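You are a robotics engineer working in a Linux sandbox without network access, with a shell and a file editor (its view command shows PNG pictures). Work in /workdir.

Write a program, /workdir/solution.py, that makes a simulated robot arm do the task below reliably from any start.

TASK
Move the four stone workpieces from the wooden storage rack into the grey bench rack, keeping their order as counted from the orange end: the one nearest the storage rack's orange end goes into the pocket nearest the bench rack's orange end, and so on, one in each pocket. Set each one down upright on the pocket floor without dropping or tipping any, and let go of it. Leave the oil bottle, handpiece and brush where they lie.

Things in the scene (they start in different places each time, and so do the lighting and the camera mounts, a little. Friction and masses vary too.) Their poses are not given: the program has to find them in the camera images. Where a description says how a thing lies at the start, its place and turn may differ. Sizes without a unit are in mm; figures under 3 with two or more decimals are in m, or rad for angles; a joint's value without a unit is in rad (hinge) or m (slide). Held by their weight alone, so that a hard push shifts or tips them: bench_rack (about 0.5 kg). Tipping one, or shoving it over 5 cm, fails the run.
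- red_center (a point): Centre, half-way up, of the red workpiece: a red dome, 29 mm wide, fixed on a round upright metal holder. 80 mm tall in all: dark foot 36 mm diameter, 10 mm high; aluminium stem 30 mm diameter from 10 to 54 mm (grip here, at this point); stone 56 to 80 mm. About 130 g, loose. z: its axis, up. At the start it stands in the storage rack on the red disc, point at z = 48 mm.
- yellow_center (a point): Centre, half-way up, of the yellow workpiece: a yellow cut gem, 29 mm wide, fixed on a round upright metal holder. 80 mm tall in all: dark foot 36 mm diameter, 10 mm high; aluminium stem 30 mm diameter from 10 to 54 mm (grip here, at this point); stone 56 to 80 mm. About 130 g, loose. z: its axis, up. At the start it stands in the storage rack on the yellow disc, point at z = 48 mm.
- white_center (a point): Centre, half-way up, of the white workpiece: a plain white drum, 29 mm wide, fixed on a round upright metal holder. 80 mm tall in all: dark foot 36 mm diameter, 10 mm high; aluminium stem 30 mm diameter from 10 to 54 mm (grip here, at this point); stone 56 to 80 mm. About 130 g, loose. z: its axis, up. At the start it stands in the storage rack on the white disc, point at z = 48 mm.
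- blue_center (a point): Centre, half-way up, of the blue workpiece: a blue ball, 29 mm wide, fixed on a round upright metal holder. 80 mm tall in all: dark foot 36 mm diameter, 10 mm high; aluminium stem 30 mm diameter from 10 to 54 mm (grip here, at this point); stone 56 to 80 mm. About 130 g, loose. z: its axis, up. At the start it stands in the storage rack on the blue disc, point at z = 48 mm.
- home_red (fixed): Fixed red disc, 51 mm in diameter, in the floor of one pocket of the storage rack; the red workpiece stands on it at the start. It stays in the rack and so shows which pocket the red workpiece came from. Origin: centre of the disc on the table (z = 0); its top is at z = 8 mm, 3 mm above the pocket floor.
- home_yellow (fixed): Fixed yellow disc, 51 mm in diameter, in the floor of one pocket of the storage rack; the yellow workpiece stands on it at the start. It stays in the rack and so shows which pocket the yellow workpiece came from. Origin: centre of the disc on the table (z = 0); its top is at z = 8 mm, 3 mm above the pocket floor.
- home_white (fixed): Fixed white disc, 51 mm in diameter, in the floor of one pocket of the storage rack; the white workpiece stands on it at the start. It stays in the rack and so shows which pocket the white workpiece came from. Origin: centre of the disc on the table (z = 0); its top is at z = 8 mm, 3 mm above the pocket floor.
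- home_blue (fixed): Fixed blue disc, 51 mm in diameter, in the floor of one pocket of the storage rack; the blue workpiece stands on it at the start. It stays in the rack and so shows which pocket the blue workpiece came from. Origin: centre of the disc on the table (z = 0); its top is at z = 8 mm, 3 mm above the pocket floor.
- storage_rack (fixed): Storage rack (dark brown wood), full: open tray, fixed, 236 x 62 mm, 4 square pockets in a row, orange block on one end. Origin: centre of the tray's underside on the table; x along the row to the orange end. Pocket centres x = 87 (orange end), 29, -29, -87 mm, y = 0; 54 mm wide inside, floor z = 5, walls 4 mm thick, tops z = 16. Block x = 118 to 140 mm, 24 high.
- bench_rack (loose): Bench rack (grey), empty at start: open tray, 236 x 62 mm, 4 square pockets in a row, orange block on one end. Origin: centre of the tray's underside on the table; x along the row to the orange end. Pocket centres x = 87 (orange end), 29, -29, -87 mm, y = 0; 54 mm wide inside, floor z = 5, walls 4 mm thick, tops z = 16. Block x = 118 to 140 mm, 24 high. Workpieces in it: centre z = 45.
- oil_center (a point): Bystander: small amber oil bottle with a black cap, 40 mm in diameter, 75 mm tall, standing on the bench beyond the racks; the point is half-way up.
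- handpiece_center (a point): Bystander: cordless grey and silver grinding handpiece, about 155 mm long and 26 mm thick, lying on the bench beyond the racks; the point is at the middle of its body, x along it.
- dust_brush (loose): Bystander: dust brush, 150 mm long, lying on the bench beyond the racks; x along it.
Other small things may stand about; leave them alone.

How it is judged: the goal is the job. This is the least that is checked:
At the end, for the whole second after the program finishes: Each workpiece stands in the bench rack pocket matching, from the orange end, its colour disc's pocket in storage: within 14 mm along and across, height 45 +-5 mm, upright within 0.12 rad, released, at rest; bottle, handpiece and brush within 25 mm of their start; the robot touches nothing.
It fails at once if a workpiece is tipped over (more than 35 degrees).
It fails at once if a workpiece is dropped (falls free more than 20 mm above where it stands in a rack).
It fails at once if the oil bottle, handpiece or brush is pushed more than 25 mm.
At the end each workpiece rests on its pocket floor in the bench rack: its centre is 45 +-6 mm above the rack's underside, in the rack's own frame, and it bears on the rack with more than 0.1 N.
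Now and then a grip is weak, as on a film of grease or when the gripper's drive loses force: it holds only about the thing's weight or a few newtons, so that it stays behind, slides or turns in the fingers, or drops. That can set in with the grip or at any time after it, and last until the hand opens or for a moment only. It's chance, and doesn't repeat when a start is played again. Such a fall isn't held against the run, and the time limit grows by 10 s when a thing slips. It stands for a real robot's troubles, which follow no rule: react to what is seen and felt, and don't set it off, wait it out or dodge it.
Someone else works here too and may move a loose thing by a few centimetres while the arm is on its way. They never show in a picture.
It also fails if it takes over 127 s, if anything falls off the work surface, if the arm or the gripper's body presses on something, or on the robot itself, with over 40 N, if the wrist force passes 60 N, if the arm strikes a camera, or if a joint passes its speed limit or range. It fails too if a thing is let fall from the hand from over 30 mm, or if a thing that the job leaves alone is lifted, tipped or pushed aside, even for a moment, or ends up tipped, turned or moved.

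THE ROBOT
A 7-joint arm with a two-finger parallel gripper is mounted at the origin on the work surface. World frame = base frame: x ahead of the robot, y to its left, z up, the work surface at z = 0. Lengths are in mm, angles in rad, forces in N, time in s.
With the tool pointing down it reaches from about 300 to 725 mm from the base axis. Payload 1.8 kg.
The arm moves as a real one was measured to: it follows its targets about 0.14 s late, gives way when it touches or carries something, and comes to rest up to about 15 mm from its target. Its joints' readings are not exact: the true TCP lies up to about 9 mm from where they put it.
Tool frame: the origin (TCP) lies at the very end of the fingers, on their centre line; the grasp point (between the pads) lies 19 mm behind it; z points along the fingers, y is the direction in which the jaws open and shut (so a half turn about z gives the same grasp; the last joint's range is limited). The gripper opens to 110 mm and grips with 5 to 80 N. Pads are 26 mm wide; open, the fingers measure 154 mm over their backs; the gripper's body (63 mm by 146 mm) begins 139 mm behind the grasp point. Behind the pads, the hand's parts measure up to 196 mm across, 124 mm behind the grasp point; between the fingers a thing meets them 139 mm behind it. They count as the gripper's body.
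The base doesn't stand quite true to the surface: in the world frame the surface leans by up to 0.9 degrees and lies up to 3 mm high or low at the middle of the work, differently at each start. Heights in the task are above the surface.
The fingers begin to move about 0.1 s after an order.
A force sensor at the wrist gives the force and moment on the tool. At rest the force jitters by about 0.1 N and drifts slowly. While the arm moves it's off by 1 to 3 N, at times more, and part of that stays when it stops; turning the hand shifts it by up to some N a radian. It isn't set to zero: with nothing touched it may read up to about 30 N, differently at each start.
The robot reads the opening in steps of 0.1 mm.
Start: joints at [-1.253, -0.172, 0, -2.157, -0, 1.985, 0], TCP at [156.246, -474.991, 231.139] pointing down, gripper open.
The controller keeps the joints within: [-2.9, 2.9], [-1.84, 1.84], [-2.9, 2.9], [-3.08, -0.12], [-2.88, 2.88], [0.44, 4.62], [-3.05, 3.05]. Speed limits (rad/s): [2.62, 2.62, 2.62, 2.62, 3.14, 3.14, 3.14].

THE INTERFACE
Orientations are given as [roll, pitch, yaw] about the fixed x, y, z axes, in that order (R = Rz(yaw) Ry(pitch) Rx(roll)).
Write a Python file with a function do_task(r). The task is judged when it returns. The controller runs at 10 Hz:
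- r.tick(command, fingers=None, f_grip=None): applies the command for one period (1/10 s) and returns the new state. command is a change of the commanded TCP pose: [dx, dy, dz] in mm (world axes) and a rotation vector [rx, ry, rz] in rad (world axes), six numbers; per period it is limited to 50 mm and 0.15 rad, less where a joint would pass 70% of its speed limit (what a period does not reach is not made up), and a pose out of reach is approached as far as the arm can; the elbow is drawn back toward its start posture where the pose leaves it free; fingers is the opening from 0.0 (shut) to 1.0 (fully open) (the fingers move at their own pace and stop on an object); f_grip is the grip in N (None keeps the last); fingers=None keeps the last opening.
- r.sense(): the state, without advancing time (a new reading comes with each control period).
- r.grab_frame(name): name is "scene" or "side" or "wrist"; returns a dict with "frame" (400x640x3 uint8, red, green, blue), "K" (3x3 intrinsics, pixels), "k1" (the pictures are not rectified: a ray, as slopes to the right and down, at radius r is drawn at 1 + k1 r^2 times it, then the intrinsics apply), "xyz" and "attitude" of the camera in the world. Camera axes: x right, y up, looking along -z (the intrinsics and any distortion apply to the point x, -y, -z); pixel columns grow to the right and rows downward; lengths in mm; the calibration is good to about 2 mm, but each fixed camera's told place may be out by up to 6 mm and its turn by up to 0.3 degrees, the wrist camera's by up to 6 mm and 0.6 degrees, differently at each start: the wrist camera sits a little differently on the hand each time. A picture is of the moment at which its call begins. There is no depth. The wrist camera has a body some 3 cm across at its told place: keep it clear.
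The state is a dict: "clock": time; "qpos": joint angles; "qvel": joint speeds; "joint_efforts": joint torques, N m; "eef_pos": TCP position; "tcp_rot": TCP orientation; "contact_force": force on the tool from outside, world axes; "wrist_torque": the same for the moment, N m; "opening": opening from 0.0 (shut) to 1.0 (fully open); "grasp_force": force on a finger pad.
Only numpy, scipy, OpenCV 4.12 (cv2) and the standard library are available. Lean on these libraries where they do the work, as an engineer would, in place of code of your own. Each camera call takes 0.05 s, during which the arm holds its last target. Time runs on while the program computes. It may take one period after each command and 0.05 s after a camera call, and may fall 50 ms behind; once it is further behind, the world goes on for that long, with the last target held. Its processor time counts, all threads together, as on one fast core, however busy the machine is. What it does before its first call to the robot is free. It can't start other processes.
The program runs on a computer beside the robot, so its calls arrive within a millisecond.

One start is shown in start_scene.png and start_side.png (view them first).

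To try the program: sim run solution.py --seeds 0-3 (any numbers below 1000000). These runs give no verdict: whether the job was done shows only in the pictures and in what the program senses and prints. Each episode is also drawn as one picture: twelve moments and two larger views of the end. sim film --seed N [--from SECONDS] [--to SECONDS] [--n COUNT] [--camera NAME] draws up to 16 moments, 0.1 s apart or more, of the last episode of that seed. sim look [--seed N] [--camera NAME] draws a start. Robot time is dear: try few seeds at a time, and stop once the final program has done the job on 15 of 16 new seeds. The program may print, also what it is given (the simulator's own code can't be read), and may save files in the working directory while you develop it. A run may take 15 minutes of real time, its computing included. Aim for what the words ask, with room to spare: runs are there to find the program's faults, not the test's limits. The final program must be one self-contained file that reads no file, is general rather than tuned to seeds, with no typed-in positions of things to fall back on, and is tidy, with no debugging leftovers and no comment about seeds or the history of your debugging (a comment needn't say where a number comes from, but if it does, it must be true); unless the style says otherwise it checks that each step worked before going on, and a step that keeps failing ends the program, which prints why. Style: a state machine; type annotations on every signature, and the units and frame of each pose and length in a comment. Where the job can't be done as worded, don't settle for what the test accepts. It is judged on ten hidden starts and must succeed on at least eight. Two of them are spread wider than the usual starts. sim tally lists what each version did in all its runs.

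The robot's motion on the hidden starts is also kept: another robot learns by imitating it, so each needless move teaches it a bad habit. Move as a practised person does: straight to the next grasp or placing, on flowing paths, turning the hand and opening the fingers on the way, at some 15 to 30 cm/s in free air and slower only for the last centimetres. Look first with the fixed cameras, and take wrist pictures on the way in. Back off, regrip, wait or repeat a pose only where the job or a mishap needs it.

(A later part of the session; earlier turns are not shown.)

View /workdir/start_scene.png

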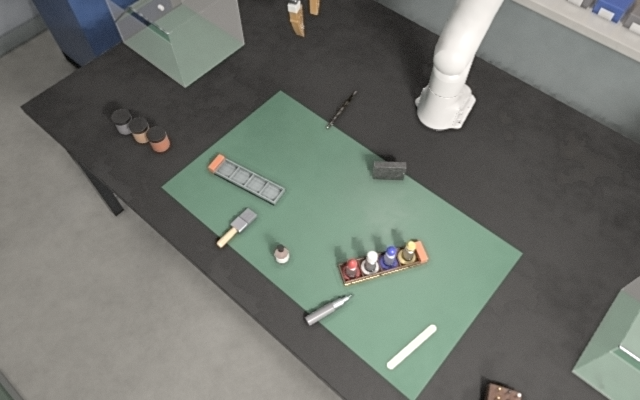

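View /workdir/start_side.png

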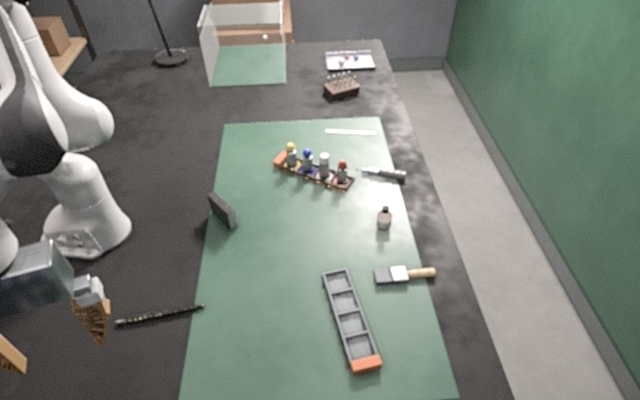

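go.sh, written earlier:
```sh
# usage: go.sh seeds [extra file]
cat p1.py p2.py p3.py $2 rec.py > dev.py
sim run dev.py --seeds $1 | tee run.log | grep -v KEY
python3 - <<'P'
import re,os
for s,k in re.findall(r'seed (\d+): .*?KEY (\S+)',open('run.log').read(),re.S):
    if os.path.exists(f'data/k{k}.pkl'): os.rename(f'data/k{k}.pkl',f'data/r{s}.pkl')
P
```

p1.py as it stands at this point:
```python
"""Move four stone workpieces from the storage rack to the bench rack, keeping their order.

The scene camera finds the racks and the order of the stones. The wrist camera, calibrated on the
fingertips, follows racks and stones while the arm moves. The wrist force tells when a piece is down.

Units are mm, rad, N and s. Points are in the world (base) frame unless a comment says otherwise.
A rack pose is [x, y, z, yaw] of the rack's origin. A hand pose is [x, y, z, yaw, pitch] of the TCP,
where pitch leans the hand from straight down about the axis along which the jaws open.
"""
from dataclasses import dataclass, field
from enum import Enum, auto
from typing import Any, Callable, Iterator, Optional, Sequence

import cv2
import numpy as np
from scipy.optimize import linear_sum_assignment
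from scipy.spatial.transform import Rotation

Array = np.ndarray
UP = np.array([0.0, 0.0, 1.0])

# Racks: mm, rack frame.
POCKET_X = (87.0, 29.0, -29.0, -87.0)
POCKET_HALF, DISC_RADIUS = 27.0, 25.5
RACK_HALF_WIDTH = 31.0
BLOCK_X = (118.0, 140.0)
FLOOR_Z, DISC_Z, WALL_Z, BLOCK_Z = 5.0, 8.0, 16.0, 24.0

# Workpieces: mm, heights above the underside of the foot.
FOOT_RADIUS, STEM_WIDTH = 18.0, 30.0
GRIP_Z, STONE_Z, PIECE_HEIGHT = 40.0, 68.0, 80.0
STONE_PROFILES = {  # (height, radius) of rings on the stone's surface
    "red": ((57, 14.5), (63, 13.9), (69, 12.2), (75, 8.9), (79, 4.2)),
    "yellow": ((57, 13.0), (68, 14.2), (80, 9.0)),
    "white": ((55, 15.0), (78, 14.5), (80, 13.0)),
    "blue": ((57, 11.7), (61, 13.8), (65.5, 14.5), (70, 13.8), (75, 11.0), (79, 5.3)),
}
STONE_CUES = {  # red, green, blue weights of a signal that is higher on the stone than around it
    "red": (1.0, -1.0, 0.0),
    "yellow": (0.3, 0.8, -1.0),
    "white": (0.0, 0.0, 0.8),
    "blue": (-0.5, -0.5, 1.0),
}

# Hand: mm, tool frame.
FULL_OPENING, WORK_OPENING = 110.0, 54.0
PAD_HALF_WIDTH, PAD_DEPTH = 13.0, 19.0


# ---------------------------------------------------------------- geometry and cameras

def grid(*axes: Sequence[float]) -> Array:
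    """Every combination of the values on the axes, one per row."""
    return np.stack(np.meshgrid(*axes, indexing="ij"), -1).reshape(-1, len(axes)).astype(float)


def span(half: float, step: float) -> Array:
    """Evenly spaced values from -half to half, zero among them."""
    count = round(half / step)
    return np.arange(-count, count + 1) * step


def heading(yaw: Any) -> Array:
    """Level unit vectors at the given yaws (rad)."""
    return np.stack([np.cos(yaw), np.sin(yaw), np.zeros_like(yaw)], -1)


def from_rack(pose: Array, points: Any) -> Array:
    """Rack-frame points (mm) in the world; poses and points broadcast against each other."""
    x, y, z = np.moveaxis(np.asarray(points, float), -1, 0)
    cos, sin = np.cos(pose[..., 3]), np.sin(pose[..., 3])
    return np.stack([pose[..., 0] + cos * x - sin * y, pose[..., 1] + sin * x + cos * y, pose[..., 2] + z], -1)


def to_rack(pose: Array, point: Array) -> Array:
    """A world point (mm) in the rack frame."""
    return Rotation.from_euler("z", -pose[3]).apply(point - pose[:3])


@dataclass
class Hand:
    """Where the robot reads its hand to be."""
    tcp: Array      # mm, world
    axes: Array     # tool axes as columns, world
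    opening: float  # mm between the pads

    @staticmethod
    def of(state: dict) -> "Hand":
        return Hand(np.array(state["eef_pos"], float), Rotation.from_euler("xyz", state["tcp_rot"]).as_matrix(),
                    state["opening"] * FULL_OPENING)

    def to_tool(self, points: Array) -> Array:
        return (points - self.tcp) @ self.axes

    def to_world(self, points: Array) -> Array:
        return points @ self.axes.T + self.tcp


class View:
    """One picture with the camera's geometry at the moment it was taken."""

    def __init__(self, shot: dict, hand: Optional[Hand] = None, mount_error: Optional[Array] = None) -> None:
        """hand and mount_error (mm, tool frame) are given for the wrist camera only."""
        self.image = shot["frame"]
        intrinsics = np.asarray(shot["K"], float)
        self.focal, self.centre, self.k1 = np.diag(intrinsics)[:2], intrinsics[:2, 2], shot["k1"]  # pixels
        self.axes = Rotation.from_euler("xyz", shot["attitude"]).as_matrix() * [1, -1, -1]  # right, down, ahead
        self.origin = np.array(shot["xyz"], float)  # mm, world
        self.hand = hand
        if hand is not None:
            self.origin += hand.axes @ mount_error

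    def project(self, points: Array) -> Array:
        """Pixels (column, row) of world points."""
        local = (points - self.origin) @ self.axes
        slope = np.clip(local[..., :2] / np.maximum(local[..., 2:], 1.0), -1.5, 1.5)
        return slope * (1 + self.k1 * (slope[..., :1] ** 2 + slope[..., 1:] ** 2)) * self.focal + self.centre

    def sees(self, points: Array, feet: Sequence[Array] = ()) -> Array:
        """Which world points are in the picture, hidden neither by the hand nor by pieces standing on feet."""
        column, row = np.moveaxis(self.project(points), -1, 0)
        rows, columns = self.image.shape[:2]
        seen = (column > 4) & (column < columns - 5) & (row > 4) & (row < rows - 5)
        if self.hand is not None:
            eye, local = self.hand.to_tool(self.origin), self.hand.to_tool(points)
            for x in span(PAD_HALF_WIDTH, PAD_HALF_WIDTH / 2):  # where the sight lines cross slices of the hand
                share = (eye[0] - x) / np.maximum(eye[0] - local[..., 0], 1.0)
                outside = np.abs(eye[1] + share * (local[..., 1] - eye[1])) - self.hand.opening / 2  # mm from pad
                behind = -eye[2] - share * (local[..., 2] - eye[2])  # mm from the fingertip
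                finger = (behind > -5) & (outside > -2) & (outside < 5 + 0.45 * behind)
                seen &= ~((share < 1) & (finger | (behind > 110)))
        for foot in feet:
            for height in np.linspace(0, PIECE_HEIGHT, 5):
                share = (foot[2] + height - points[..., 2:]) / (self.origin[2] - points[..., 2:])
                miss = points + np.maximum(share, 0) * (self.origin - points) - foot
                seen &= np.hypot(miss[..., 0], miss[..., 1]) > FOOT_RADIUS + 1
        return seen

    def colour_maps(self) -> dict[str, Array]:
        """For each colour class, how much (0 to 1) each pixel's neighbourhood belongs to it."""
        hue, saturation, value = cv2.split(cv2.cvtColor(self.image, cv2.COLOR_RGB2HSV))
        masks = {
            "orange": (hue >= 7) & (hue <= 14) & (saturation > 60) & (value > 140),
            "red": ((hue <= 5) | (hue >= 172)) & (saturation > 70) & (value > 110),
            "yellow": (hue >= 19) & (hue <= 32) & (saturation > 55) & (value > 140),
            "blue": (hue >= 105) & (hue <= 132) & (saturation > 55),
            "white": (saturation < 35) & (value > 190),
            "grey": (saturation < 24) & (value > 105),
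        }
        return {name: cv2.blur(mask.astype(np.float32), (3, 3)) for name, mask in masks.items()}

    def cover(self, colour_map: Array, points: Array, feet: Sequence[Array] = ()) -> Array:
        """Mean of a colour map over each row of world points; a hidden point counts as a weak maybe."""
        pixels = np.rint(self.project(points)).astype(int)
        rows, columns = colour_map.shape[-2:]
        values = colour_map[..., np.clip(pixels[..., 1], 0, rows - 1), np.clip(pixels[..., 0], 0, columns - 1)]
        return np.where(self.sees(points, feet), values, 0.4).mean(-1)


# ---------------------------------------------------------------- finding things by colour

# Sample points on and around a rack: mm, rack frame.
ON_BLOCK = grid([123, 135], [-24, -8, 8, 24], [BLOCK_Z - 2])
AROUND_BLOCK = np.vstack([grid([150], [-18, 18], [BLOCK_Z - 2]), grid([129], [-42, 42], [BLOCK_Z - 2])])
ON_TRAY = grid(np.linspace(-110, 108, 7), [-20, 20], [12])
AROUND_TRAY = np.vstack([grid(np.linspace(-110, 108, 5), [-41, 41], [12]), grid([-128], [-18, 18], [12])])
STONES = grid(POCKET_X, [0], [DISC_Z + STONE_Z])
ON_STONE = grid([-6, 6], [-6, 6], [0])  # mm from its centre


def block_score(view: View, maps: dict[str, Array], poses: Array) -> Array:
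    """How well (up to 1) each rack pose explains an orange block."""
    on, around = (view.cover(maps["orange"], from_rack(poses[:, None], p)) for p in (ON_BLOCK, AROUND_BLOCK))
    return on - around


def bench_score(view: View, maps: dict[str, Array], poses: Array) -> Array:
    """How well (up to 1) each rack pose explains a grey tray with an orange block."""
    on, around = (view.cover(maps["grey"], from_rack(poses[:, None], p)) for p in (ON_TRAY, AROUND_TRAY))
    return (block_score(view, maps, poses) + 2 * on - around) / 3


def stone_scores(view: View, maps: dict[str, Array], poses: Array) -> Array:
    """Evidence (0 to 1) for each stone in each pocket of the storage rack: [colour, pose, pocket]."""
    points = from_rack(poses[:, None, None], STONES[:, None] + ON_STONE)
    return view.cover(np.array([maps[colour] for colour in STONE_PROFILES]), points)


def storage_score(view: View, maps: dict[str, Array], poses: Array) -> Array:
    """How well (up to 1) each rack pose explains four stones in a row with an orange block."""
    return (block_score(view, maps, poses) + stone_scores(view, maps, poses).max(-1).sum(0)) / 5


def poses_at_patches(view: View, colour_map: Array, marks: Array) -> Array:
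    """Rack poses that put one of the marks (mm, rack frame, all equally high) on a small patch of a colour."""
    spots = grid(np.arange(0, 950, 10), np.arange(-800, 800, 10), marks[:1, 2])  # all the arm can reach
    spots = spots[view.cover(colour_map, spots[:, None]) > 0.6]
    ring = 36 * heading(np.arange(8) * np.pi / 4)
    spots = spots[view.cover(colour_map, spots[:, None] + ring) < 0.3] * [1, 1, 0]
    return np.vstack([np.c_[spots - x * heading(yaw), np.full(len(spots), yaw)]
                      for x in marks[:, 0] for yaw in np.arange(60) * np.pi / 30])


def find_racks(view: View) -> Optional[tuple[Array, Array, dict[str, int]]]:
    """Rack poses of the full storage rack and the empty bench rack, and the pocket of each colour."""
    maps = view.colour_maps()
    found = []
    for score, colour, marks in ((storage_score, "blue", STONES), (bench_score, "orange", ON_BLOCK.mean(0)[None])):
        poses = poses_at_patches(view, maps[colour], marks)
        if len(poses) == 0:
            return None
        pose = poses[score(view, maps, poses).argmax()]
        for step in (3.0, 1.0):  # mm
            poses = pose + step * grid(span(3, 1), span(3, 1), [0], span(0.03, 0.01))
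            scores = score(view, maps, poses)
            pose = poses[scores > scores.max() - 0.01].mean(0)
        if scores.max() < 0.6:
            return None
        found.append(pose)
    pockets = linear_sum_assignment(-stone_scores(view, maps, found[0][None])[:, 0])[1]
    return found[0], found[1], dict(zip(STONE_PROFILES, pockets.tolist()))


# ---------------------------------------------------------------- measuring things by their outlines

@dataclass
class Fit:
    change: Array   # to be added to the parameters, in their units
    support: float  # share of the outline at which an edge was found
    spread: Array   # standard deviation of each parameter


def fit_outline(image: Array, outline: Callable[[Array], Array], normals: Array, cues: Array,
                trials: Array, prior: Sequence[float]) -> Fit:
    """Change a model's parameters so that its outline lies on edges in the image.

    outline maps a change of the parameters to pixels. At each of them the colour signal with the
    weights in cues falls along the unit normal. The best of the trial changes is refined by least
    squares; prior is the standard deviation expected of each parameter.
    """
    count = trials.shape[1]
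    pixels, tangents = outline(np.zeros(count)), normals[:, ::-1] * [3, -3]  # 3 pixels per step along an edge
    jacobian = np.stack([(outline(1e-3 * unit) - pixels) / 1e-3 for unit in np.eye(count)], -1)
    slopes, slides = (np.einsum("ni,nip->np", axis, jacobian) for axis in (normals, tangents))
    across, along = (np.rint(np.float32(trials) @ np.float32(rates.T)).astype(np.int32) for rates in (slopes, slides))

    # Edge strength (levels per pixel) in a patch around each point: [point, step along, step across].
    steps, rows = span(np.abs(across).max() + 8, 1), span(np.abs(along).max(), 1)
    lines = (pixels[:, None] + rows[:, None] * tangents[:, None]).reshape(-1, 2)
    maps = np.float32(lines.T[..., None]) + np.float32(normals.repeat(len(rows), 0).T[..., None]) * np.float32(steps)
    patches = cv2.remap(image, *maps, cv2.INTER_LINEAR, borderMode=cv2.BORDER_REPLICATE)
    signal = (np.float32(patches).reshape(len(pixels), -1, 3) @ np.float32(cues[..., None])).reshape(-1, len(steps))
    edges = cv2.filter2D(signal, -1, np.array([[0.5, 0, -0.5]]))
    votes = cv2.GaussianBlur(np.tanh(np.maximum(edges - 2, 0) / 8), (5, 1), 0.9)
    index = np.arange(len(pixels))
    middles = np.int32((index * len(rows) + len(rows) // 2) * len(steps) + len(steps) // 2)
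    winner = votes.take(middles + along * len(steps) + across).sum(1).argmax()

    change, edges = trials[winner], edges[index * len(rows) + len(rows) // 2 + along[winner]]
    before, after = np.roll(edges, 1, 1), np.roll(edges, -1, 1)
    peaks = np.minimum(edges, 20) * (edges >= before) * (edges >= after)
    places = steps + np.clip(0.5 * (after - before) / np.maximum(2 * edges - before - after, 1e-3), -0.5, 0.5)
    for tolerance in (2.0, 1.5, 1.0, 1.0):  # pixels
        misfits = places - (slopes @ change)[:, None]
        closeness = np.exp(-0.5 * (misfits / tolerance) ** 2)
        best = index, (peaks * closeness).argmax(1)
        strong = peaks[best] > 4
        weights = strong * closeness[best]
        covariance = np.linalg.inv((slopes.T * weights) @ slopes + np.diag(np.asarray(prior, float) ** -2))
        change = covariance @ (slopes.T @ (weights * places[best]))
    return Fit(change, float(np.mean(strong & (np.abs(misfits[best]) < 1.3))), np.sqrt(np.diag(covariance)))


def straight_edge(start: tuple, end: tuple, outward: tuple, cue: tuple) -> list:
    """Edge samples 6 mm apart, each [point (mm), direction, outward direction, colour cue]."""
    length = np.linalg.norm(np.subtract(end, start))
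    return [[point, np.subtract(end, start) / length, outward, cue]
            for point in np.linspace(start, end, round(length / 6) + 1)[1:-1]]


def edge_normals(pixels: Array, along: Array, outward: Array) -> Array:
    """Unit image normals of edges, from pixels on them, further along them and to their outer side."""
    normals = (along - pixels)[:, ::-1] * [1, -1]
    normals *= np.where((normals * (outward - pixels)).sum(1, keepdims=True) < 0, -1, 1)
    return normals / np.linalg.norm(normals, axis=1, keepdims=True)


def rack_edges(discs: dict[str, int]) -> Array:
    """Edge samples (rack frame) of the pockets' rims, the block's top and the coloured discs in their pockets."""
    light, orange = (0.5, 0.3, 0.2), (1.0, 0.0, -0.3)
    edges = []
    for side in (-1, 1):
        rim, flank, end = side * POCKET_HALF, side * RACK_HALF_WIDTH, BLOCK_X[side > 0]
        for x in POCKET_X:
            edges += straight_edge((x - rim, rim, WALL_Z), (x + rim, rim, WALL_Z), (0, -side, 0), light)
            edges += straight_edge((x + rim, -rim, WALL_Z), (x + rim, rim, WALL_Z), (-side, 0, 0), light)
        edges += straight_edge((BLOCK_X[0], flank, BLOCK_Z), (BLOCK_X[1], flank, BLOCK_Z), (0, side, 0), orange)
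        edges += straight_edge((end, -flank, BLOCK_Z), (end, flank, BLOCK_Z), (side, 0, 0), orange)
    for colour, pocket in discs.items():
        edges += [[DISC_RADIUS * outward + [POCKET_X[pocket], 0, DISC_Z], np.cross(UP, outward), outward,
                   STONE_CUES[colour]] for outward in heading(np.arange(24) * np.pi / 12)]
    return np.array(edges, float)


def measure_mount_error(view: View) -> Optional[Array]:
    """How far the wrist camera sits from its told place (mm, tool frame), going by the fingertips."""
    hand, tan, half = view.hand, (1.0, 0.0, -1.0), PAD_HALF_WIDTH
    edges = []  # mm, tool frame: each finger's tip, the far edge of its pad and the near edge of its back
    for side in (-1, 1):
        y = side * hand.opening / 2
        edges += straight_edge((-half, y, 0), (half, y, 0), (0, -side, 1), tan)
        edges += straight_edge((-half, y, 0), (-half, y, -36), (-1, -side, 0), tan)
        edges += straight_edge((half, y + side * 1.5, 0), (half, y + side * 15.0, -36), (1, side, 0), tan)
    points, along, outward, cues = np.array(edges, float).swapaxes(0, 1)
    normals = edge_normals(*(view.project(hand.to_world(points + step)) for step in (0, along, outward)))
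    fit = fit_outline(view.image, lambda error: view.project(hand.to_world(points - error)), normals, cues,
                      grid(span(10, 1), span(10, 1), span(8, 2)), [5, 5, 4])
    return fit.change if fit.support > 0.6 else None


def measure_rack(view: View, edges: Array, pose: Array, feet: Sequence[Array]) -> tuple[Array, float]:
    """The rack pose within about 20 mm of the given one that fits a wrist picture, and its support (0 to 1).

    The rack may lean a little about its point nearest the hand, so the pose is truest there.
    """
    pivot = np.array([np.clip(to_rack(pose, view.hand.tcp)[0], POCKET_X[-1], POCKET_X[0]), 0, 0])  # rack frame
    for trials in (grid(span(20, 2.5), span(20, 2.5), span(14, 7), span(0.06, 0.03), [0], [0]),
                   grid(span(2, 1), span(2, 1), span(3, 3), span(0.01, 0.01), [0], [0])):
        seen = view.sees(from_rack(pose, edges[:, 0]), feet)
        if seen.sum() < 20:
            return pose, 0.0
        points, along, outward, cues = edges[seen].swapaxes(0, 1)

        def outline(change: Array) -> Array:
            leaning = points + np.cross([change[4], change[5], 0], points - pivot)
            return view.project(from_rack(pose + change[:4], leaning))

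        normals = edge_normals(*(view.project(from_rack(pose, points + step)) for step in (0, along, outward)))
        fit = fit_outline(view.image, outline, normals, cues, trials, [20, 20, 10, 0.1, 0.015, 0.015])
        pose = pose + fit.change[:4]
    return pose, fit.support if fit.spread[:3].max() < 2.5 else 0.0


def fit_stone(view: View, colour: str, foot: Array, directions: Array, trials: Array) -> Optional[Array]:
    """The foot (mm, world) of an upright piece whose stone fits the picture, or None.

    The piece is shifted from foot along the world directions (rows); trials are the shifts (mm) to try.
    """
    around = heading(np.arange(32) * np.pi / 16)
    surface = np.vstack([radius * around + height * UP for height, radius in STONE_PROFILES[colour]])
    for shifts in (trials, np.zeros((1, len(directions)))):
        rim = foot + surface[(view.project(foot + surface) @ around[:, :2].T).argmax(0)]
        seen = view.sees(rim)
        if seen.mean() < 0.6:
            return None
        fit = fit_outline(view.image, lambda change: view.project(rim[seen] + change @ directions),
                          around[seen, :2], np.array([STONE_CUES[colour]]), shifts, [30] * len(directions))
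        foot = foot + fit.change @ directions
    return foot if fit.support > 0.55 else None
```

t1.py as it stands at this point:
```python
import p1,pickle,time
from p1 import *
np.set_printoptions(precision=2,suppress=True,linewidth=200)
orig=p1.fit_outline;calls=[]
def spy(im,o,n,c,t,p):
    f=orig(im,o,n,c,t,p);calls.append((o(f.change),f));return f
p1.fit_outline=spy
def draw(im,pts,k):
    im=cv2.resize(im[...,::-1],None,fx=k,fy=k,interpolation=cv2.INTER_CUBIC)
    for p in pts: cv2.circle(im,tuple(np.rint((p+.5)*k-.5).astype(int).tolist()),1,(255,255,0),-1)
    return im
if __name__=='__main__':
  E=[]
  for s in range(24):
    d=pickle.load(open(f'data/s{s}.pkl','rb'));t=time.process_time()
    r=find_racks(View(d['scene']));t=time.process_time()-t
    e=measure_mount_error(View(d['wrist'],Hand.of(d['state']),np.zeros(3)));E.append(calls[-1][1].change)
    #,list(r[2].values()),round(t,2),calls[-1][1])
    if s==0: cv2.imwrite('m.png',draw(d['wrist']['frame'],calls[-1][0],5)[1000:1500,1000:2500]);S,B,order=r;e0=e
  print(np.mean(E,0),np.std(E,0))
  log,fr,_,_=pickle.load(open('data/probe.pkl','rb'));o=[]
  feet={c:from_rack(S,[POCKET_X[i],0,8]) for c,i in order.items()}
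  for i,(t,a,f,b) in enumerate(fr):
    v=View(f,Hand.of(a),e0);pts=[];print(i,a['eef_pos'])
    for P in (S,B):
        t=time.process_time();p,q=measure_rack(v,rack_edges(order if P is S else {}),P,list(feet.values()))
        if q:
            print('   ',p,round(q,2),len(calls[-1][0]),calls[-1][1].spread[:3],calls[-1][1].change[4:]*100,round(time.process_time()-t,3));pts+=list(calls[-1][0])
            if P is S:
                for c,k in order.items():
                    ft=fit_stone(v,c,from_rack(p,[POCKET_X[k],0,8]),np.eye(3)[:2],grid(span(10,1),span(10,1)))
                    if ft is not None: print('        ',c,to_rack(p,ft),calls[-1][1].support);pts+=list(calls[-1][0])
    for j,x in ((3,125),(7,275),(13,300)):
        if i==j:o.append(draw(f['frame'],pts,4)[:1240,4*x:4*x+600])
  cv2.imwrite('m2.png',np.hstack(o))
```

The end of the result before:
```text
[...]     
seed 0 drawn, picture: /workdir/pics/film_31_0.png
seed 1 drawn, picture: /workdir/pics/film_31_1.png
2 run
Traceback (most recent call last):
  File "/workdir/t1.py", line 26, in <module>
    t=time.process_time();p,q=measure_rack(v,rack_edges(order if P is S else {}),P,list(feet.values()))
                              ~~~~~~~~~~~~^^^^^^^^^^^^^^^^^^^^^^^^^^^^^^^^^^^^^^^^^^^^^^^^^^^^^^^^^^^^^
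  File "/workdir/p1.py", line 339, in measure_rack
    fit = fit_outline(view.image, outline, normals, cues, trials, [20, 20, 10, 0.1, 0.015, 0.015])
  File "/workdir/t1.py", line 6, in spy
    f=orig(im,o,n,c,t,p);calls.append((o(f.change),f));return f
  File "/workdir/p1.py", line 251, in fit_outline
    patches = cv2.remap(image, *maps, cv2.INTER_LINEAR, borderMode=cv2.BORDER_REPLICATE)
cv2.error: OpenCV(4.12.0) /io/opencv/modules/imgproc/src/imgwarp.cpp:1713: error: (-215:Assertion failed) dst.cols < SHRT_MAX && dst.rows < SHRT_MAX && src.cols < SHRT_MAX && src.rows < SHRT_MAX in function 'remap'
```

```bash
cd /workdir; sed -i 's/for axis in (normals, tangents))/for axis in (normals, tangents \/ 9))/' p1.py; export OPENBLAS_NUM_THREADS=1; python3 t1.py
```

```text
[1.14 0.87 0.99] [2.27 2.21 2.49]
0 [ 156.21 -474.88  231.27]
1 [ 200.22 -417.32  218.22]
2 [ 326.96 -221.98  193.8 ]
    [ 560.61 -193.06    7.67    1.45] 1.0 125 [0.67 0.37 2.  ] [-0.59 -0.79] 0.018
3 [448.5  -12.57 168.92]
    [587.32 117.61   8.13   3.25] 0.78 95 [0.23 0.37 1.34] [-0.32  0.24] 0.022
         yellow [30.46 -1.28  8.  ] 0.8125
         white [-27.79  -0.51   8.  ] 0.84375
         blue [90.74 -0.96  8.  ] 0.75
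    [ 561.41 -187.67    8.3     1.45] 0.99 152 [0.24 0.51 1.41] [-0.18 -1.99] 0.019
4 [527.76 106.81 149.33]
    [587.29 117.99   7.41   3.25] 0.88 129 [0.19 0.19 0.77] [-0.14  0.63] 0.019
         yellow [31.88  0.94  8.  ] 0.75
         white [-29.54  -0.83   8.  ] 0.75
         blue [91.82  0.41  8.  ] 0.875
    [ 561.09 -190.11    1.31    1.44] 1.0 102 [0.35 1.39 1.91] [-0.45 -2.2 ] 0.012
5 [533.52 109.15 147.4 ]
    [587.26 118.19   7.5    3.25] 0.9 130 [0.19 0.19 0.73] [-0.35  0.81] 0.019
         yellow [32.05  0.96  8.  ] 0.75
         white [-29.51   0.21   8.  ] 0.65625
         blue [91.91  0.69  8.  ] 0.875
    [ 561.17 -189.9     1.42    1.45] 1.0 102 [0.36 1.41 1.91] [-0.47 -2.35] 0.012
6 [533.54 109.08 147.38]
    [587.24 118.18   7.73   3.25] 0.89 130 [0.19 0.19 0.72] [-0.45  0.95] 0.019
         yellow [32.08  1.04  8.  ] 0.75
         white [-29.56   0.26   8.  ] 0.59375
         blue [91.92  0.71  8.  ] 0.90625
    [ 561.13 -189.95    1.37    1.44] 1.0 102 [0.36 1.41 1.91] [-0.61 -2.28] 0.012
7 [536.63 110.32 106.65]
    [587.29 117.8    7.69   3.25] 0.89 126 [0.17 0.18 0.64] [-0.4   1.18] 0.019
         yellow [31.95  0.79  8.  ] 0.8125
         white [-29.83  -0.64   8.  ] 0.71875
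         blue [91.99  0.73  8.  ] 0.84375
    [ 560.99 -190.1     1.56    1.44] 0.89 74 [0.51 1.41 1.68] [-0.23 -2.76] 0.011
8 [546.16  74.19 132.85]
    [587.44 117.78   6.57   3.25] 0.94 114 [0.23 0.19 1.19] [-0.37  0.85] 0.02
         yellow [32.24  0.22  8.  ] 0.9375
    [ 561.09 -190.11    2.28    1.45] 1.0 128 [0.29 1.19 1.68] [-0.15 -2.28] 0.013
9 [549.23 -42.1  132.8 ]
    [587.05 116.04   7.74   3.25] 0.83 82 [0.25 0.32 0.92] [-0.17  0.29] 0.026
         yellow [31.12 -1.19  8.  ] 0.96875
         blue [91.47 -0.99  8.  ] 0.875
10 [ 542.13 -143.06  139.31]
    [ 561.28 -192.87    4.45    1.45] 0.94 108 [0.31 0.28 0.97] [-0.71 -0.35] 0.012
11 [ 544.49 -162.62  137.51]
    [ 561.55 -193.28    4.39    1.45] 0.94 109 [0.33 0.21 0.74] [-0.79 -0.28] 0.013
12 [ 544.58 -162.43  137.57]
    [ 561.58 -193.24    4.11    1.45] 0.94 109 [0.33 0.21 0.75] [-0.63 -0.29] 0.013
13 [ 546.73 -163.47   48.95]
    [ 561.65 -193.26    4.75    1.45] 0.83 84 [0.34 0.18 0.56] [-1.2   0.34] 0.013
```

```bash
cd /workdir; sed -i 's/((57, 14.5), (63, 13.9), (69, 12.2), (75, 8.9), (79, 4.2))/((57, 14.5), (65, 14.5), (71, 12.8), (76, 9.3), (79, 4.8))/' p1.py; sh go.sh 0-1; cat > show.py <<'E'
import pickle,sys,numpy as np
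np.set_printoptions(precision=1,suppress=True,linewidth=220)
log,fr=pickle.load(open(f'data/r{sys.argv[1]}.pkl','rb'))
for l in log:
    if float(sys.argv[2])<=l['clock']<=float(sys.argv[3]):
        print("%.2f"%l['clock'],l.get('tag'),l['eef_pos'],'e',l['err'][:3],(l['err'][3:]*1000).astype(int),'trim',l['trim'][:3],'F',l['contact_force'],'%.1f %.1f'%(l['opening']*110,l['grasp_force']),l.get('x',''))
E
python3 show.py 0 2 14
```

```text
seed 0: stopped at 28.80 s: the program stopped with an error, or used up its computing time (28.8 s)
  peaks (forces smoothed over 0.04 s; joint_speed as a share of its limit): {'wrist_N': 9.3, 'joint_speed': 0.58}
  printed:
    Traceback (most recent call last):
      File "/workdir/dev.py", line 535, in do_task
        finally: _p.dump((q.log,q.fr),open(f'data/k{q.key}.pkl','wb'))
                 ~~~~~~~^^^^^^^^^^^^^^^^^^^^^^^^^^^^^^^^^^^^^^^^^^^^^^
    OSError: [Errno 27] File too large
    blue ('H', array([-6.9,  5. ,  9.7]))
    ('B', array([87.8, -4.4,  6.5])) 6.2883279203842015
    yellow ('H', array([-0.3,  2.3, 12.6]))
    ('B', array([29.6, -5.9,  3.7])) 4.356410510579821
    white ('H', array([-5.2, -1.8, 14. ]))
    ('B', array([-27.1,  -1.5,   3.4])) 7.047823139143574
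    red ('H', array([-8.3, -3.9, 15.5]))
    ('B', array([-85.4,  -1. ,   3.4])) 8.833728244449183
    {'red': ('B', array([-93.9,  -4.6,   5. ])), 'yellow': ('B', array([32.3, -2.6,  5. ])), 'white': ('B', array([-26.6,  -2.3,   5. ])), 'blue': ('B', array([92.9,  6. ,  5. ]))}
seed 1: stopped at 29.20 s: the program stopped with an error, or used up its computing time (29.2 s)
  peaks (forces smoothed over 0.04 s; joint_speed as a share of its limit): {'wrist_N': 11.25, 'joint_speed': 0.28}
  printed:
    Traceback (most recent call last):
      File "/workdir/dev.py", line 535, in do_task
        finally: _p.dump((q.log,q.fr),open(f'data/k{q.key}.pkl','wb'))
                 ~~~~~~~^^^^^^^^^^^^^^^^^^^^^^^^^^^^^^^^^^^^^^^^^^^^^^
    OSError: [Errno 27] File too large
    white ('H', array([-6.1,  3.8, 13.2]))
    ('B', array([93.5,  5.2,  4.5])) 5.229520136123499
    blue ('H', array([-1.6,  2.9, 17. ]))
    ('B', array([35.5,  3.9,  3.9])) 8.168288749541592
    red ('H', array([-7.9,  3.2, 14.6]))
    ('B', array([-23.8,   5.3,   2.7])) 5.08950231526752
    yellow ('H', array([-11.3,   3.7,  14.1]))
    ('B', array([-83.7,   2.3,   3.8])) 6.589244407062683
    {'red': ('B', array([-22.4,   7.4,   5. ])), 'yellow': ('B', array([-80.7,   3. ,   5. ])), 'white': ('B', array([96.3,  4. ,  5. ])), 'blue': ('B', array([39.1,  4.2,  5. ]))}
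seed 0 drawn, picture: /workdir/pics/film_33_0.png
seed 1 drawn, picture: /workdir/pics/film_33_1.png
2 run
Traceback (most recent call last):
  File "/workdir/show.py", line 3, in <module>
    log,fr=pickle.load(open(f'data/r{sys.argv[1]}.pkl','rb'))
           ~~~~~~~~~~~^^^^^^^^^^^^^^^^^^^^^^^^^^^^^^^^^^^^^^^
_pickle.UnpicklingError: pickle data was truncated
```

```bash
cd /workdir; ls -la data/r*; python3 - <<'E'
import pickle
for s in (0,1):
    u=pickle._Unpickler(open(f'data/r{s}.pkl','rb'))
    try:u.load()
    except Exception as e: pass
    log=u.metastack[0][0];fr=[x for x in u.metastack[1] if isinstance(x,tuple) and len(x)==4]
    print(len(log),len(fr));pickle.dump((log,fr),open(f'data/r{s}.pkl','wb'))
E
python3 show.py 0 0 11; df -h . | tail -1
```

View /workdir/pics/film_33_0.png

```text
-rw-r--r-- 1 agent agent 67108864 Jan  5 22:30 data/r0.pkl
-rw-r--r-- 1 agent agent 67108864 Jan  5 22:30 data/r1.pkl
229 87
232 87
0.20 reach [ 156.3 -474.8  231.2] e [-0.1 -0.1  0. ] [0 0 0] trim [0. 0. 0.] F [ 1.9  4.6 -7.6] 110.0 0.0 
0.30 reach [ 157.5 -473.5  230.3] e [0.6 1.9 0.4] [-1 -1  4] trim [-0. -0.  0.] F [ 1.2  4.1 -6.8] 84.2 0.0 
0.45 reach [ 164.4 -465.1  225.5] e [-0.5  4.   3.4] [-10  -6   6] trim [0.2 0.6 0.1] F [ 2.   3.5 -6.6] 55.5 0.0 
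0.55 reach [ 173.2 -452.4  221.5] e [1.2 9.8 4.2] [-17 -11  13] trim [0.  1.8 1.2] F [ 0.9  3.3 -9.3] 54.2 0.0 
0.70 reach [ 193.2 -421.9  216.8] e [-3.9  5.8  4.4] [-18 -18   3] trim [0.4 4.7 2.4] F [ 0.4  3.3 -7.6] 54.0 0.0 
0.80 reach [ 209.2 -396.   214.8] e [-3.1  9.6  1.3] [-16 -16  12] trim [-0.8  6.5  3.8] F [ 0.8  3.9 -8.7] 54.0 0.0 
0.95 reach [ 231.  -353.6  212. ] e [-7.9 -2.7 -1.1] [ -8 -14  -2] trim [-1.7  9.3  4.2] F [ 1.3  3.1 -8.6] 54.0 0.0 
1.05 reach [ 243.5 -326.1  209.4] e [-3.4 -0.  -3.6] [-3 -9  7] trim [-4.1  8.5  3.8] F [ 1.6  4.6 -6.6] 54.0 0.0 
1.20 reach [ 260.  -287.2  203.4] e [-2.9 -8.8 -2.8] [ 5 -6 -5] trim [-5.1  8.5  2.8] F [ 2.9  6.  -8. ] 54.0 0.0 
1.30 reach [ 271.2 -263.1  198.5] e [ 2.8 -2.7 -3. ] [ 8 -2  6] trim [-6.   5.9  1.9] F [-0.7  3.8 -7.9] 54.0 0.0 
1.45 reach [ 289.3 -228.2  190.5] e [ 1.8 -7.5 -0.2] [11  0 -7] trim [-5.1  5.1  1. ] F [ 1.1  2.8 -7.7] 54.0 0.0 
1.55 reach [ 302.5 -205.7  185.5] e [ 5.6  0.2 -0.4] [11  2  6] trim [-4.6  2.8  0.9] F [ 0.7  4.9 -7.2] 54.0 0.0 
1.70 reach [ 323.1 -171.1  179. ] e [ 2.  -4.3  0.9] [ 12   5 -14] trim [-2.9  2.9  0.8] F [ 1.6  4.3 -8.2] 54.0 0.0 
1.80 reach [ 336.2 -148.5  176.6] e [ 5.9  3.3 -1.8] [14 10 -3] trim [-2.3  1.6  1.1] F [-0.   4.6 -8.3] 54.0 0.0 
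1.95 reach [ 354.9 -113.5  173.1] e [ 4.1 -1.5 -3.5] [ 21  17 -22] trim [-0.5  2.6  0.6] F [ 3.2  4.1 -7.9] 54.0 0.0 
2.05 reach [366.7 -91.3 168.7] e [ 9.3  6.4 -4.3] [ 25  21 -10] trim [ 0.7  2.1 -0.5] F [ 2.7  4.  -7.2] 54.0 0.0 
2.20 reach [385.4 -56.2 160.7] e [ 7.6  1.5 -1.4] [ 26  20 -17] trim [ 3.5  4.1 -1.8] F [-0.9  3.3 -7.6] 54.0 0.0 
2.30 reach [400.2 -32.2 156.2] e [ 9.9  7.7 -2.1] [20 20 -1] trim [ 5.8  4.5 -2.2] F [ 0.6  5.  -6.5] 54.0 0.0 
2.45 reach [424.    7.8 150.1] e [ 3.  -2.2 -1.1] [ 0 16 -4] trim [ 8.8  6.8 -2.8] F [ 0.5  5.7 -8.9] 54.0 0.0 
2.55 reach [440.6  30.  148.7] e [6.3 0.6 0.2] [-6 11  4] trim [ 9.7  6.2 -3.1] F [ 0.2  3.3 -7.8] 54.0 0.0 
2.70 reach [467.6  63.9 146.1] e [-0.3 -3.7 -0.2] [-12   6  -1] trim [11.6  6.3 -3.1] F [ 1.2  5.5 -7.9] 54.0 0.0 
2.80 reach [483.5  82.3 138.3] e [ 0.1  3.7 -4.4] [-9  6 12] trim [11.5  5.2 -3.1] F [ 3.   4.6 -7.6] 54.0 0.0 
2.95 reach [498.5 104.1 112.4] e [-5.2 -2.2 -0.6] [-13   0   5] trim [11.5  6.3 -4.5] F [ 2.8  5.2 -5.6] 54.0 0.0 
3.05 reach [502.9 110.4  88. ] e [-7.  -3.3 -6.7] [-14  -3   2] trim [ 9.9  5.6 -4.7] F [ 1.   3.4 -5.8] 54.0 0.0 
3.20 reach [503.4 113.9  52.4] e [-7.7 -6.3  4.2] [-21 -19  -3] trim [ 7.8  4.7 -6.7] F [ 0.9  3.5 -8.7] 54.0 0.0 
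3.30 reach [502.8 113.   35.9] e [-7.1 -6.   5.8] [-23 -25  -4] trim [ 5.5  2.8 -5.4] F [ 1.7  3.4 -9.2] 54.0 0.0 
3.45 grip [500.5 111.2  25. ] e [-4.9 -4.6 11. ] [-21 -28  -3] trim [ 3.4  1.  -3.7] F [ 0.5  3.5 -7.9] 54.0 0.0 
3.55 grip [500.6 111.6  24. ] e [-5.  -5.  11.2] [-19 -25  -3] trim [ 3.4  1.  -3.7] F [ 1.2  3.7 -8. ] 54.0 0.0 
3.70 grip [501.2 112.4  24.2] e [-5.6 -5.8 11. ] [-16 -22  -5] trim [ 3.4  1.  -3.7] F [ 1.1  4.  -7.6] 27.4 40.3 
3.80 grip [501.4 112.   24.5] e [-5.8 -5.4 10.7] [-13 -21  -6] trim [ 3.4  1.  -3.7] F [ 1.2  3.9 -8.5] 27.4 40.2 
3.95 grip [501.5 111.3  24.2] e [-5.9 -4.7 11. ] [-10 -21  -6] trim [ 3.4  1.  -3.7] F [ 0.8  4.4 -7.4] 27.4 40.3 
4.05 carry [501.8 110.7  24.4] e [-6.2 -4.1 10.8] [ -8 -19  -6] trim [ 1.6 -0.5 -0.4] F [ 1.1  4.1 -9.2] 27.4 40.2 
4.20 carry [503.2 108.9  28.4] e [-7.7 -2.3 10.6] [ -2 -12  -6] trim [-0.3 -1.7  2.9] F [ 1.7  3.5 -9.3] 27.4 40.2 
4.30 carry [503.5 107.4  37.3] e [-8.  -0.9 13.9] [ 0 -7  0] trim [-2.6 -2.4  6.1] F [  1.7   3.6 -10.1] 27.4 40.2 
4.45 carry [501.3 104.5  64.2] e [-5.7  2.   8.5] [ 9 -2  8] trim [-4.9 -2.7 10.2] F [  2.1   5.4 -11.3] 27.4 40.2 
4.55 carry [498.6 100.1  88.9] e [-1.6  2.5 12.4] [14  0  7] trim [-6.6 -2.1 12.8] F [  2.2   6.7 -10.8] 27.4 40.2 
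4.70 carry [499.9  86.3 126.5] e [ 0.9  5.6 -4.3] [20 13  1] trim [-7.1 -1.3 16.5] F [ 0.3  2.9 -6.8] 27.4 40.2 
4.80 carry [502.5  73.3 141.5] e [  4.    3.2 -10.6] [21 22 15] trim [-6.9  0.4 15.2] F [-0.1  4.  -7.8] 27.4 40.2 
4.95 carry [507.8  49.9 146.9] e [  5.7   7.3 -14.6] [16 24  4] trim [-5.7  1.3 12.1] F [ 1.6  3.9 -8. ] 27.4 40.2 
5.05 carry [510.6  34.3 145.1] e [ 10.1   2.5 -12.6] [12 20 23] trim [-4.   3.5  7.7] F [ 0.3  3.1 -9.1] 27.4 40.2 
5.20 carry [518.2  12.6 139.6] e [ 9.7  3.8 -7. ] [ 4 11  2] trim [-0.9  4.3  3.9] F [  0.9   1.5 -10.1] 27.4 40.2 
5.30 carry [525.3  -0.6 135.8] e [10.  -3.9 -3.3] [ 0  5 17] trim [2.  5.4 1.8] F [ 1.7  2.8 -9.6] 27.4 40.2 
5.45 carry [538.1 -23.  131.4] e [ 4.5 -2.3  1.1] [-5  0 -4] trim [5.  4.2 0.8] F [ 0.5  3.1 -8.5] 27.4 40.2 
5.55 carry [546.4 -38.4 129.7] e [ 3.4 -7.4  2.7] [-7 -3 13] trim [6.3 3.5 1.1] F [ 1.1  4.1 -7. ] 27.4 40.2 
5.70 carry [558.2 -63.1 128.2] e [-1.4 -2.5  3.4] [-9 -3  0] trim [7.3 1.3 1.9] F [ 1.6  1.9 -7.1] 27.4 40.2 
5.80 carry [563.  -76.4 123.6] e [-0.6 -4.8  0.3] [-10  -5  17] trim [6.9 0.6 3. ] F [ 2.5  2.  -6.5] 27.4 40.2 
5.95 carry [567.1 -90.4 104.4] e [-0.7 -2.  -1.5] [-12  -8   8] trim [ 6.7 -0.9  3. ] F [ 2.8  1.7 -6.5] 27.4 40.2 
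6.05 carry [571.1 -94.   84.7] e [ -3.2  -2.4 -10.2] [-13  -7   9] trim [ 6.5 -1.5  2.6] F [ 1.9  2.  -7.4] 27.4 40.2 
6.20 carry [573.5 -94.6  51.7] e [-5.5 -2.2  0.3] [-14 -10  -2] trim [ 5.6 -2.2 -0.5] F [ 1.3  2.6 -9. ] 27.4 40.2 
6.30 carry [573.3 -95.   35.4] e [-5.3 -1.8  3.7] [-12 -12  -6] trim [ 3.9 -2.8 -0.4] F [ 0.6  1.4 -9.9] 27.4 40.2 
6.45 carry [572.  -95.3  23.4] e [-4.  -1.5  9.2] [-10 -12  -9] trim [ 2.3 -3.4  0.7] F [ 1.5  3.  -9.8] 27.4 40.2 
6.55 carry [572.  -95.7  21.5] e [-4.  -1.1  5.9] [ -8  -8 -11] trim [ 1.1 -3.8  3.5] F [ 0.8  2.3 -8.8] 27.4 40.2 
6.70 down [572.5 -96.4  20.3] e [-4.5 -0.4  4.1] [ -6  -3 -12] trim [ 1.1 -3.8  3.5] F [ 2.   2.7 -8.4] 27.4 40.2 
6.80 down [572.4 -96.7  19.5] e [-4.4 -0.1  1.2] [ -5  -1 -11] trim [ 1.1 -3.8  3.5] F [-0.4  3.2 -2.5] 27.4 40.5 
6.95 open [573.2 -97.   19.5] e [-5.2  0.2 -2.8] [ -4   1 -11] trim [ 1.1 -3.8  3.5] F [ 0.8  3.2 -5.1] 27.4 40.4 
7.05 open [574.7 -97.4  20.3] e [-6.6  0.6 -4.4] [ -4   5 -11] trim [ 1.1 -3.8  3.5] F [-0.2  2.4 -4.8] 47.7 2.5 
7.20 open [574.4 -97.5  20.1] e [-6.4  0.6 -4.2] [ -3   5 -11] trim [ 1.1 -3.8  3.5] F [-0.3  3.4 -2.8] 51.4 27.3 
7.30 reach [574.4 -97.5  20.1] e [-6.4  0.7 -4.2] [ -3   5 -11] trim [-0.8 -3.6  2.2] F [-0.4  3.6 -2.7] 51.5 27.5 
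7.45 reach [574.1 -97.5  21.2] e [-6.1  0.6 -1.5] [ -2   5 -12] trim [-2.7 -3.4  1. ] F [-2.7  3.9  3.6] 52.9 10.9 
7.55 reach [573.6 -97.9  27. ] e [-5.6  1.   4.9] [ -1   4 -12] trim [-4.5 -3.2  0.5] F [ 2.5  2.9 -9. ] 53.8 0.0 
7.70 reach [570.5 -98.4  44.5] e [-2.5  1.5  8.9] [  0   0 -11] trim [-6.2 -2.9  2. ] F [  1.3   3.2 -10.4] 54.0 0.0 
7.80 reach [567.5 -97.8  65.7] e [ 0.5  1.9 18.2] [ 1 -5 -8] trim [-6.9 -2.4  4.7] F [ 1.8  3.1 -9.3] 54.0 0.0 
7.95 reach [566.7 -91.5 107.5] e [0.9 2.9 4.5] [ 6  0 -2] trim [-6.8 -1.9 10.1] F [ 1.   2.3 -6. ] 54.0 0.0 
8.05 reach [566.  -81.5 129.2] e [ 0.9  6.1 -1.9] [  9   5 -12] trim [-6.5 -1.  11.5] F [ 0.7  2.2 -7.2] 54.0 0.0 
8.20 reach [565.8 -57.8 144.2] e [  0.1   0.8 -12.7] [10 10 -2] trim [-6.3  0.8 10.9] F [-0.4  3.2 -5.9] 54.0 0.0 
8.30 reach [566.1 -39.5 144.2] e [ -1.3   3.3 -12.3] [  9   8 -23] trim [-6.2  1.1  7.1] F [ 2.5  1.5 -6.8] 54.0 0.0 
8.45 reach [561.9 -11.1 139.3] e [ 1.7 -4.  -7.5] [ 7 -1 -6] trim [-6.6  2.1  3.4] F [-0.6  2.7 -7.1] 54.0 0.0 
8.55 reach [558.5   5.8 136.2] e [ 3.7  0.4 -4. ] [  6  -8 -22] trim [-6.1  0.9  1.2] F [ 1.6  1.8 -8.4] 54.0 0.0 
8.70 reach [555.3  30.5 133.5] e [ 5.5 -3.  -1.1] [  6 -12   0] trim [-5.  1. -0.] F [ 0.9  1.8 -7.3] 54.0 0.0 
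8.80 reach [554.8  45.9 133.1] e [ 4.7  2.7 -0.5] [  5  -9 -14] trim [-3.4  0.1 -0.4] F [ 2.   3.3 -8.5] 54.0 0.0 
8.95 reach [554.3  70.2 133.1] e [ 4.  -0.6 -0.3] [ 4 -4  3] trim [-2.   0.9 -0.5] F [-1.3  2.3 -8.3] 54.0 0.0 
9.05 reach [554.6  85.3 131.1] e [ 2.4  3.5 -1.6] [  2   1 -15] trim [-0.8  0.7 -0.6] F [-0.3  2.5 -5.7] 54.0 0.0 
9.20 reach [555.2 104.8 118.5] e [ 0.9 -1.4 -1.9] [-1  6 -1] trim [-0.   1.8 -1.1] F [ 1.3  3.4 -6.6] 54.0 0.0 
9.30 reach [556.  112.8 100.3] e [ -0.8  -1.1 -10.4] [-6 10 -9] trim [ 0.2  1.4 -1.7] F [ 0.7  4.  -7. ] 54.0 0.0 
9.45 reach [553.7 117.   63.4] e [ 1.1 -3.5 -0. ] [-11   0   6] trim [-0.   1.  -4.8] F [ 1.2  4.5 -7.1] 54.0 0.0 
9.55 reach [552.8 116.4  43.1] e [ 2.2 -2.8  2.6] [-13  -7  13] trim [ 0.3 -0.  -4.8] F [ 1.6  4.  -9.7] 54.0 0.0 
9.70 reach [552.4 114.4  26.4] e [ 2.7 -0.8 11.5] [-14 -14  18] trim [ 1.  -0.9 -4. ] F [ 1.4  4.  -9.1] 54.0 0.0 
9.80 grip [552.7 113.3  24.9] e [ 2.2 -0.4 11.2] [-12 -14  19] trim [ 1.8 -1.1 -0.6] F [ 1.1  4.  -7.6] 54.0 0.0 
9.95 grip [554.4 113.7  26.2] e [ 0.5 -0.9  9.6] [-9 -9 15] trim [ 1.8 -1.1 -0.6] F [ 1.   4.2 -7.5] 54.0 0.0 
10.05 grip [554.8 114.3  26.8] e [ 0.1 -1.5  9.1] [-8 -8 13] trim [ 1.8 -1.1 -0.6] F [ 1.1  3.6 -8.1] 28.2 9.3 
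10.20 grip [554.8 114.3  26.8] e [ 0.1 -1.6  9. ] [-7 -8 13] trim [ 1.8 -1.1 -0.6] F [ 0.9  4.2 -7.5] 27.4 30.0 
10.30 grip [554.8 114.3  26.8] e [ 0.1 -1.6  9. ] [-7 -8 12] trim [ 1.8 -1.1 -0.6] F [ 1.   4.1 -7.4] 27.4 30.0 
10.45 carry [554.9 114.2  27. ] e [-0.  -1.5  8.9] [-6 -7 12] trim [ 1.8 -1.6  2.2] F [ 1.   4.3 -9.4] 27.4 30.0 
10.55 carry [556.  114.1  29.1] e [-1.1 -1.4 10.6] [-6 -4 12] trim [ 1.8 -2.   4.8] F [ 1.5  3.8 -9.9] 27.4 30.0 
10.70 carry [557.7 113.9  42. ] e [-2.8 -1.1  9.8] [-4  0 12] trim [ 1.5 -2.4  8. ] F [ 2.3  3.2 -9.4] 27.4 30.0 
10.80 carry [557.8 113.1  59.6] e [-2.9 -0.5 13.7] [ 0 -2 10] trim [ 0.6 -2.7 10.9] F [ -0.6   2.4 -10.7] 27.4 30.0 
10.95 carry [559.6 107.8  98.9] e [-4.6 -0.5  2.6] [5 2 4] trim [-0.2 -2.9 15.1] F [ 3.   3.9 -8.7] 27.4 30.0 
/dev/vda        252G  2.5G   79G   3% /
```

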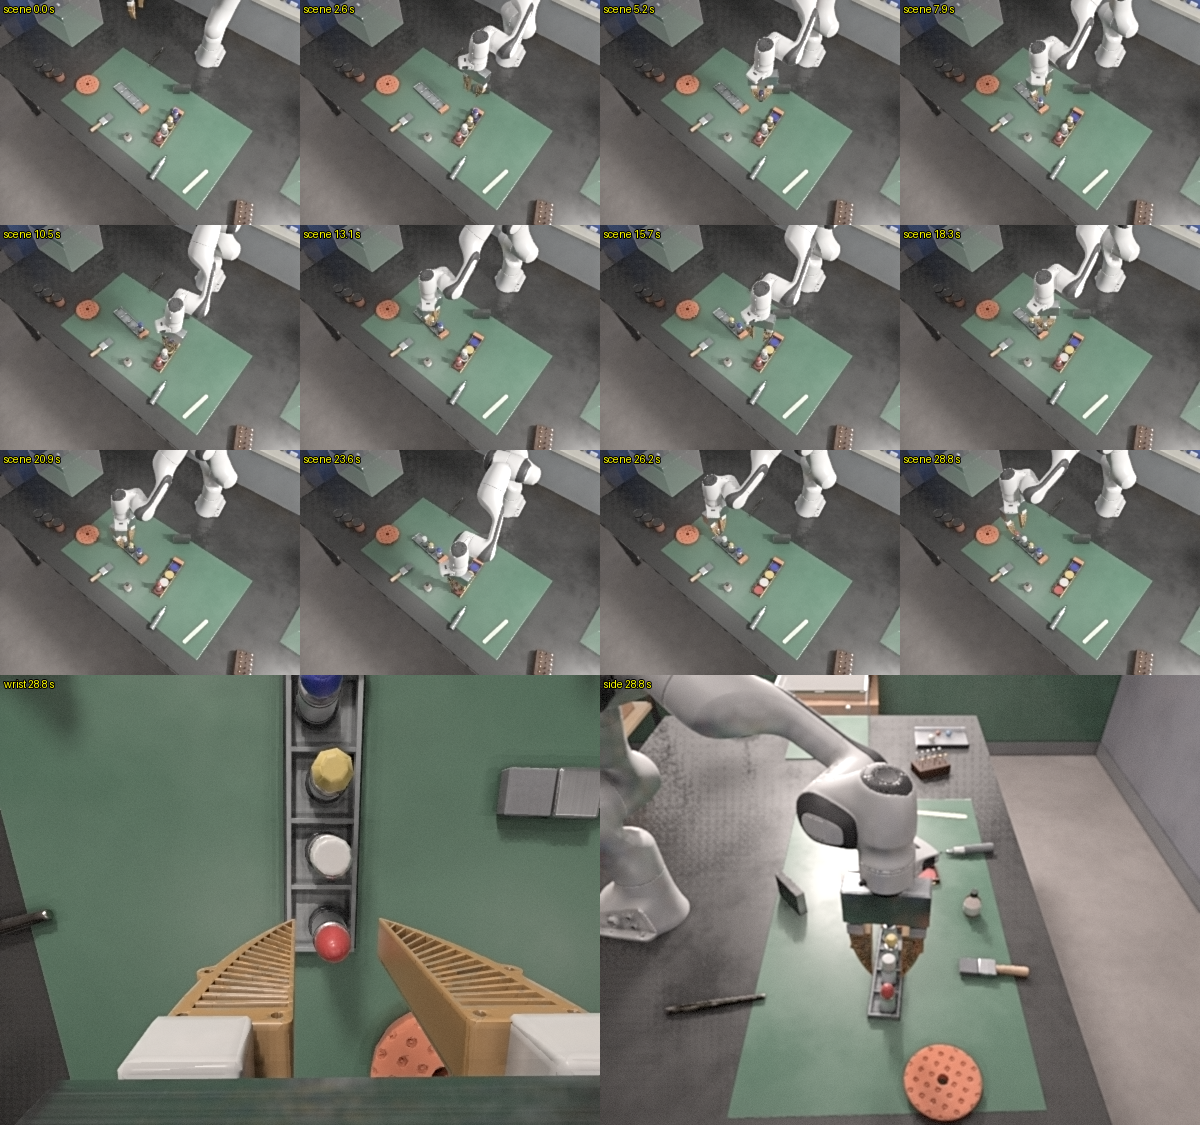

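```bash
cd /workdir; cat > ident.py <<'E'
import pickle,numpy as np
from scipy.spatial.transform import Rotation as Rot
np.set_printoptions(precision=3,suppress=True,linewidth=200)
DH=[(0,333,0),(0,0,-1),(0,316,1),(82.5,0,1),(-82.5,384,-1),(0,0,1),(88,0,1)]
def fk(q,L=0):
    R=np.eye(3);p=np.zeros(3);Z=[];P=[]
    for (a,d,al),t in zip(DH,q):
        p=p+R[:,0]*a;ca=1-abs(al);c,s=np.cos(t),np.sin(t)
        R=R@np.array([[c,-s,0],[s*ca,c*ca,-al],[s*al,c*al,ca]]);p=p+R[:,2]*d;Z.append(R[:,2]);P.append(p)
    p=p+R[:,2]*L;Z=np.array(Z)
    return p,R,np.vstack([np.cross(Z,p-np.array(P)).T,Z.T])
s0=pickle.load(open('data/s0.pkl','rb'))['state']
p,R,_=fk(s0['qpos']);L=(s0['eef_pos']-p)@R[:,2]
def load(n):
    if n=='probe':
        log=pickle.load(open('data/probe.pkl','rb'))[0]
        return [(s,c[:3],Rot.from_euler('xyz',[np.pi,0,c[3]])) for c,s in log]
    log=pickle.load(open(f'data/r{n}.pkl','rb'))[0];p=s0['eef_pos'];R=Rot.from_euler('xyz',s0['tcp_rot']);o=[]
    for l in log:
        p=p+l['cmd'][:3];R=Rot.from_rotvec(l['cmd'][3:])*R;o.append((l,p,R))
    return o
if __name__=='__main__':
  print(L,R.T@(s0['eef_pos']-p),Rot.from_matrix(R).as_euler('xyz'))
  import matplotlib;matplotlib.use('Agg');import matplotlib.pyplot as plt
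  f,ax=plt.subplots(7,3,figsize=(22,14))
  for k,n in enumerate(('probe',0,1)):
    o=load(n);T=[];E=[];V=[]
    for s,p,R in o:
        q=s['qpos'].copy()
        for _ in range(3):
            x,Rx,J=fk(q,L);J[:,2]=0;q+=np.linalg.pinv(J)@np.r_[p-x,(R*Rot.from_matrix(Rx.T)).as_rotvec()]
        T.append(s['clock']);E.append(q-s['qpos']);V.append(s['qvel'])
    print(np.ptp([s['qpos'] for s,_,_ in o],axis=0))
    for j in range(7): ax[j,k].plot(T,np.array(E)[:,j]);ax[j,k].plot(T,np.array(V)[:,j]*.12);ax[j,k].set_xlim(0,15);ax[j,k].grid()
  plt.tight_layout();plt.savefig('m.png',dpi=85)
E
python3 ident.py; pip list 2>/dev/null; which gcc
```

```text
348.30000000000024 [  0.   -0.  348.3] [ 3.142 -0.    -1.253]
Traceback (most recent call last):
  File "/workdir/ident.py", line 24, in <module>
    import matplotlib;matplotlib.use('Agg');import matplotlib.pyplot as plt
    ^^^^^^^^^^^^^^^^^
ModuleNotFoundError: No module named 'matplotlib'
which: no gcc in (/usr/local/sbin:/usr/local/bin:/usr/sbin:/usr/bin:/sbin:/bin)
```

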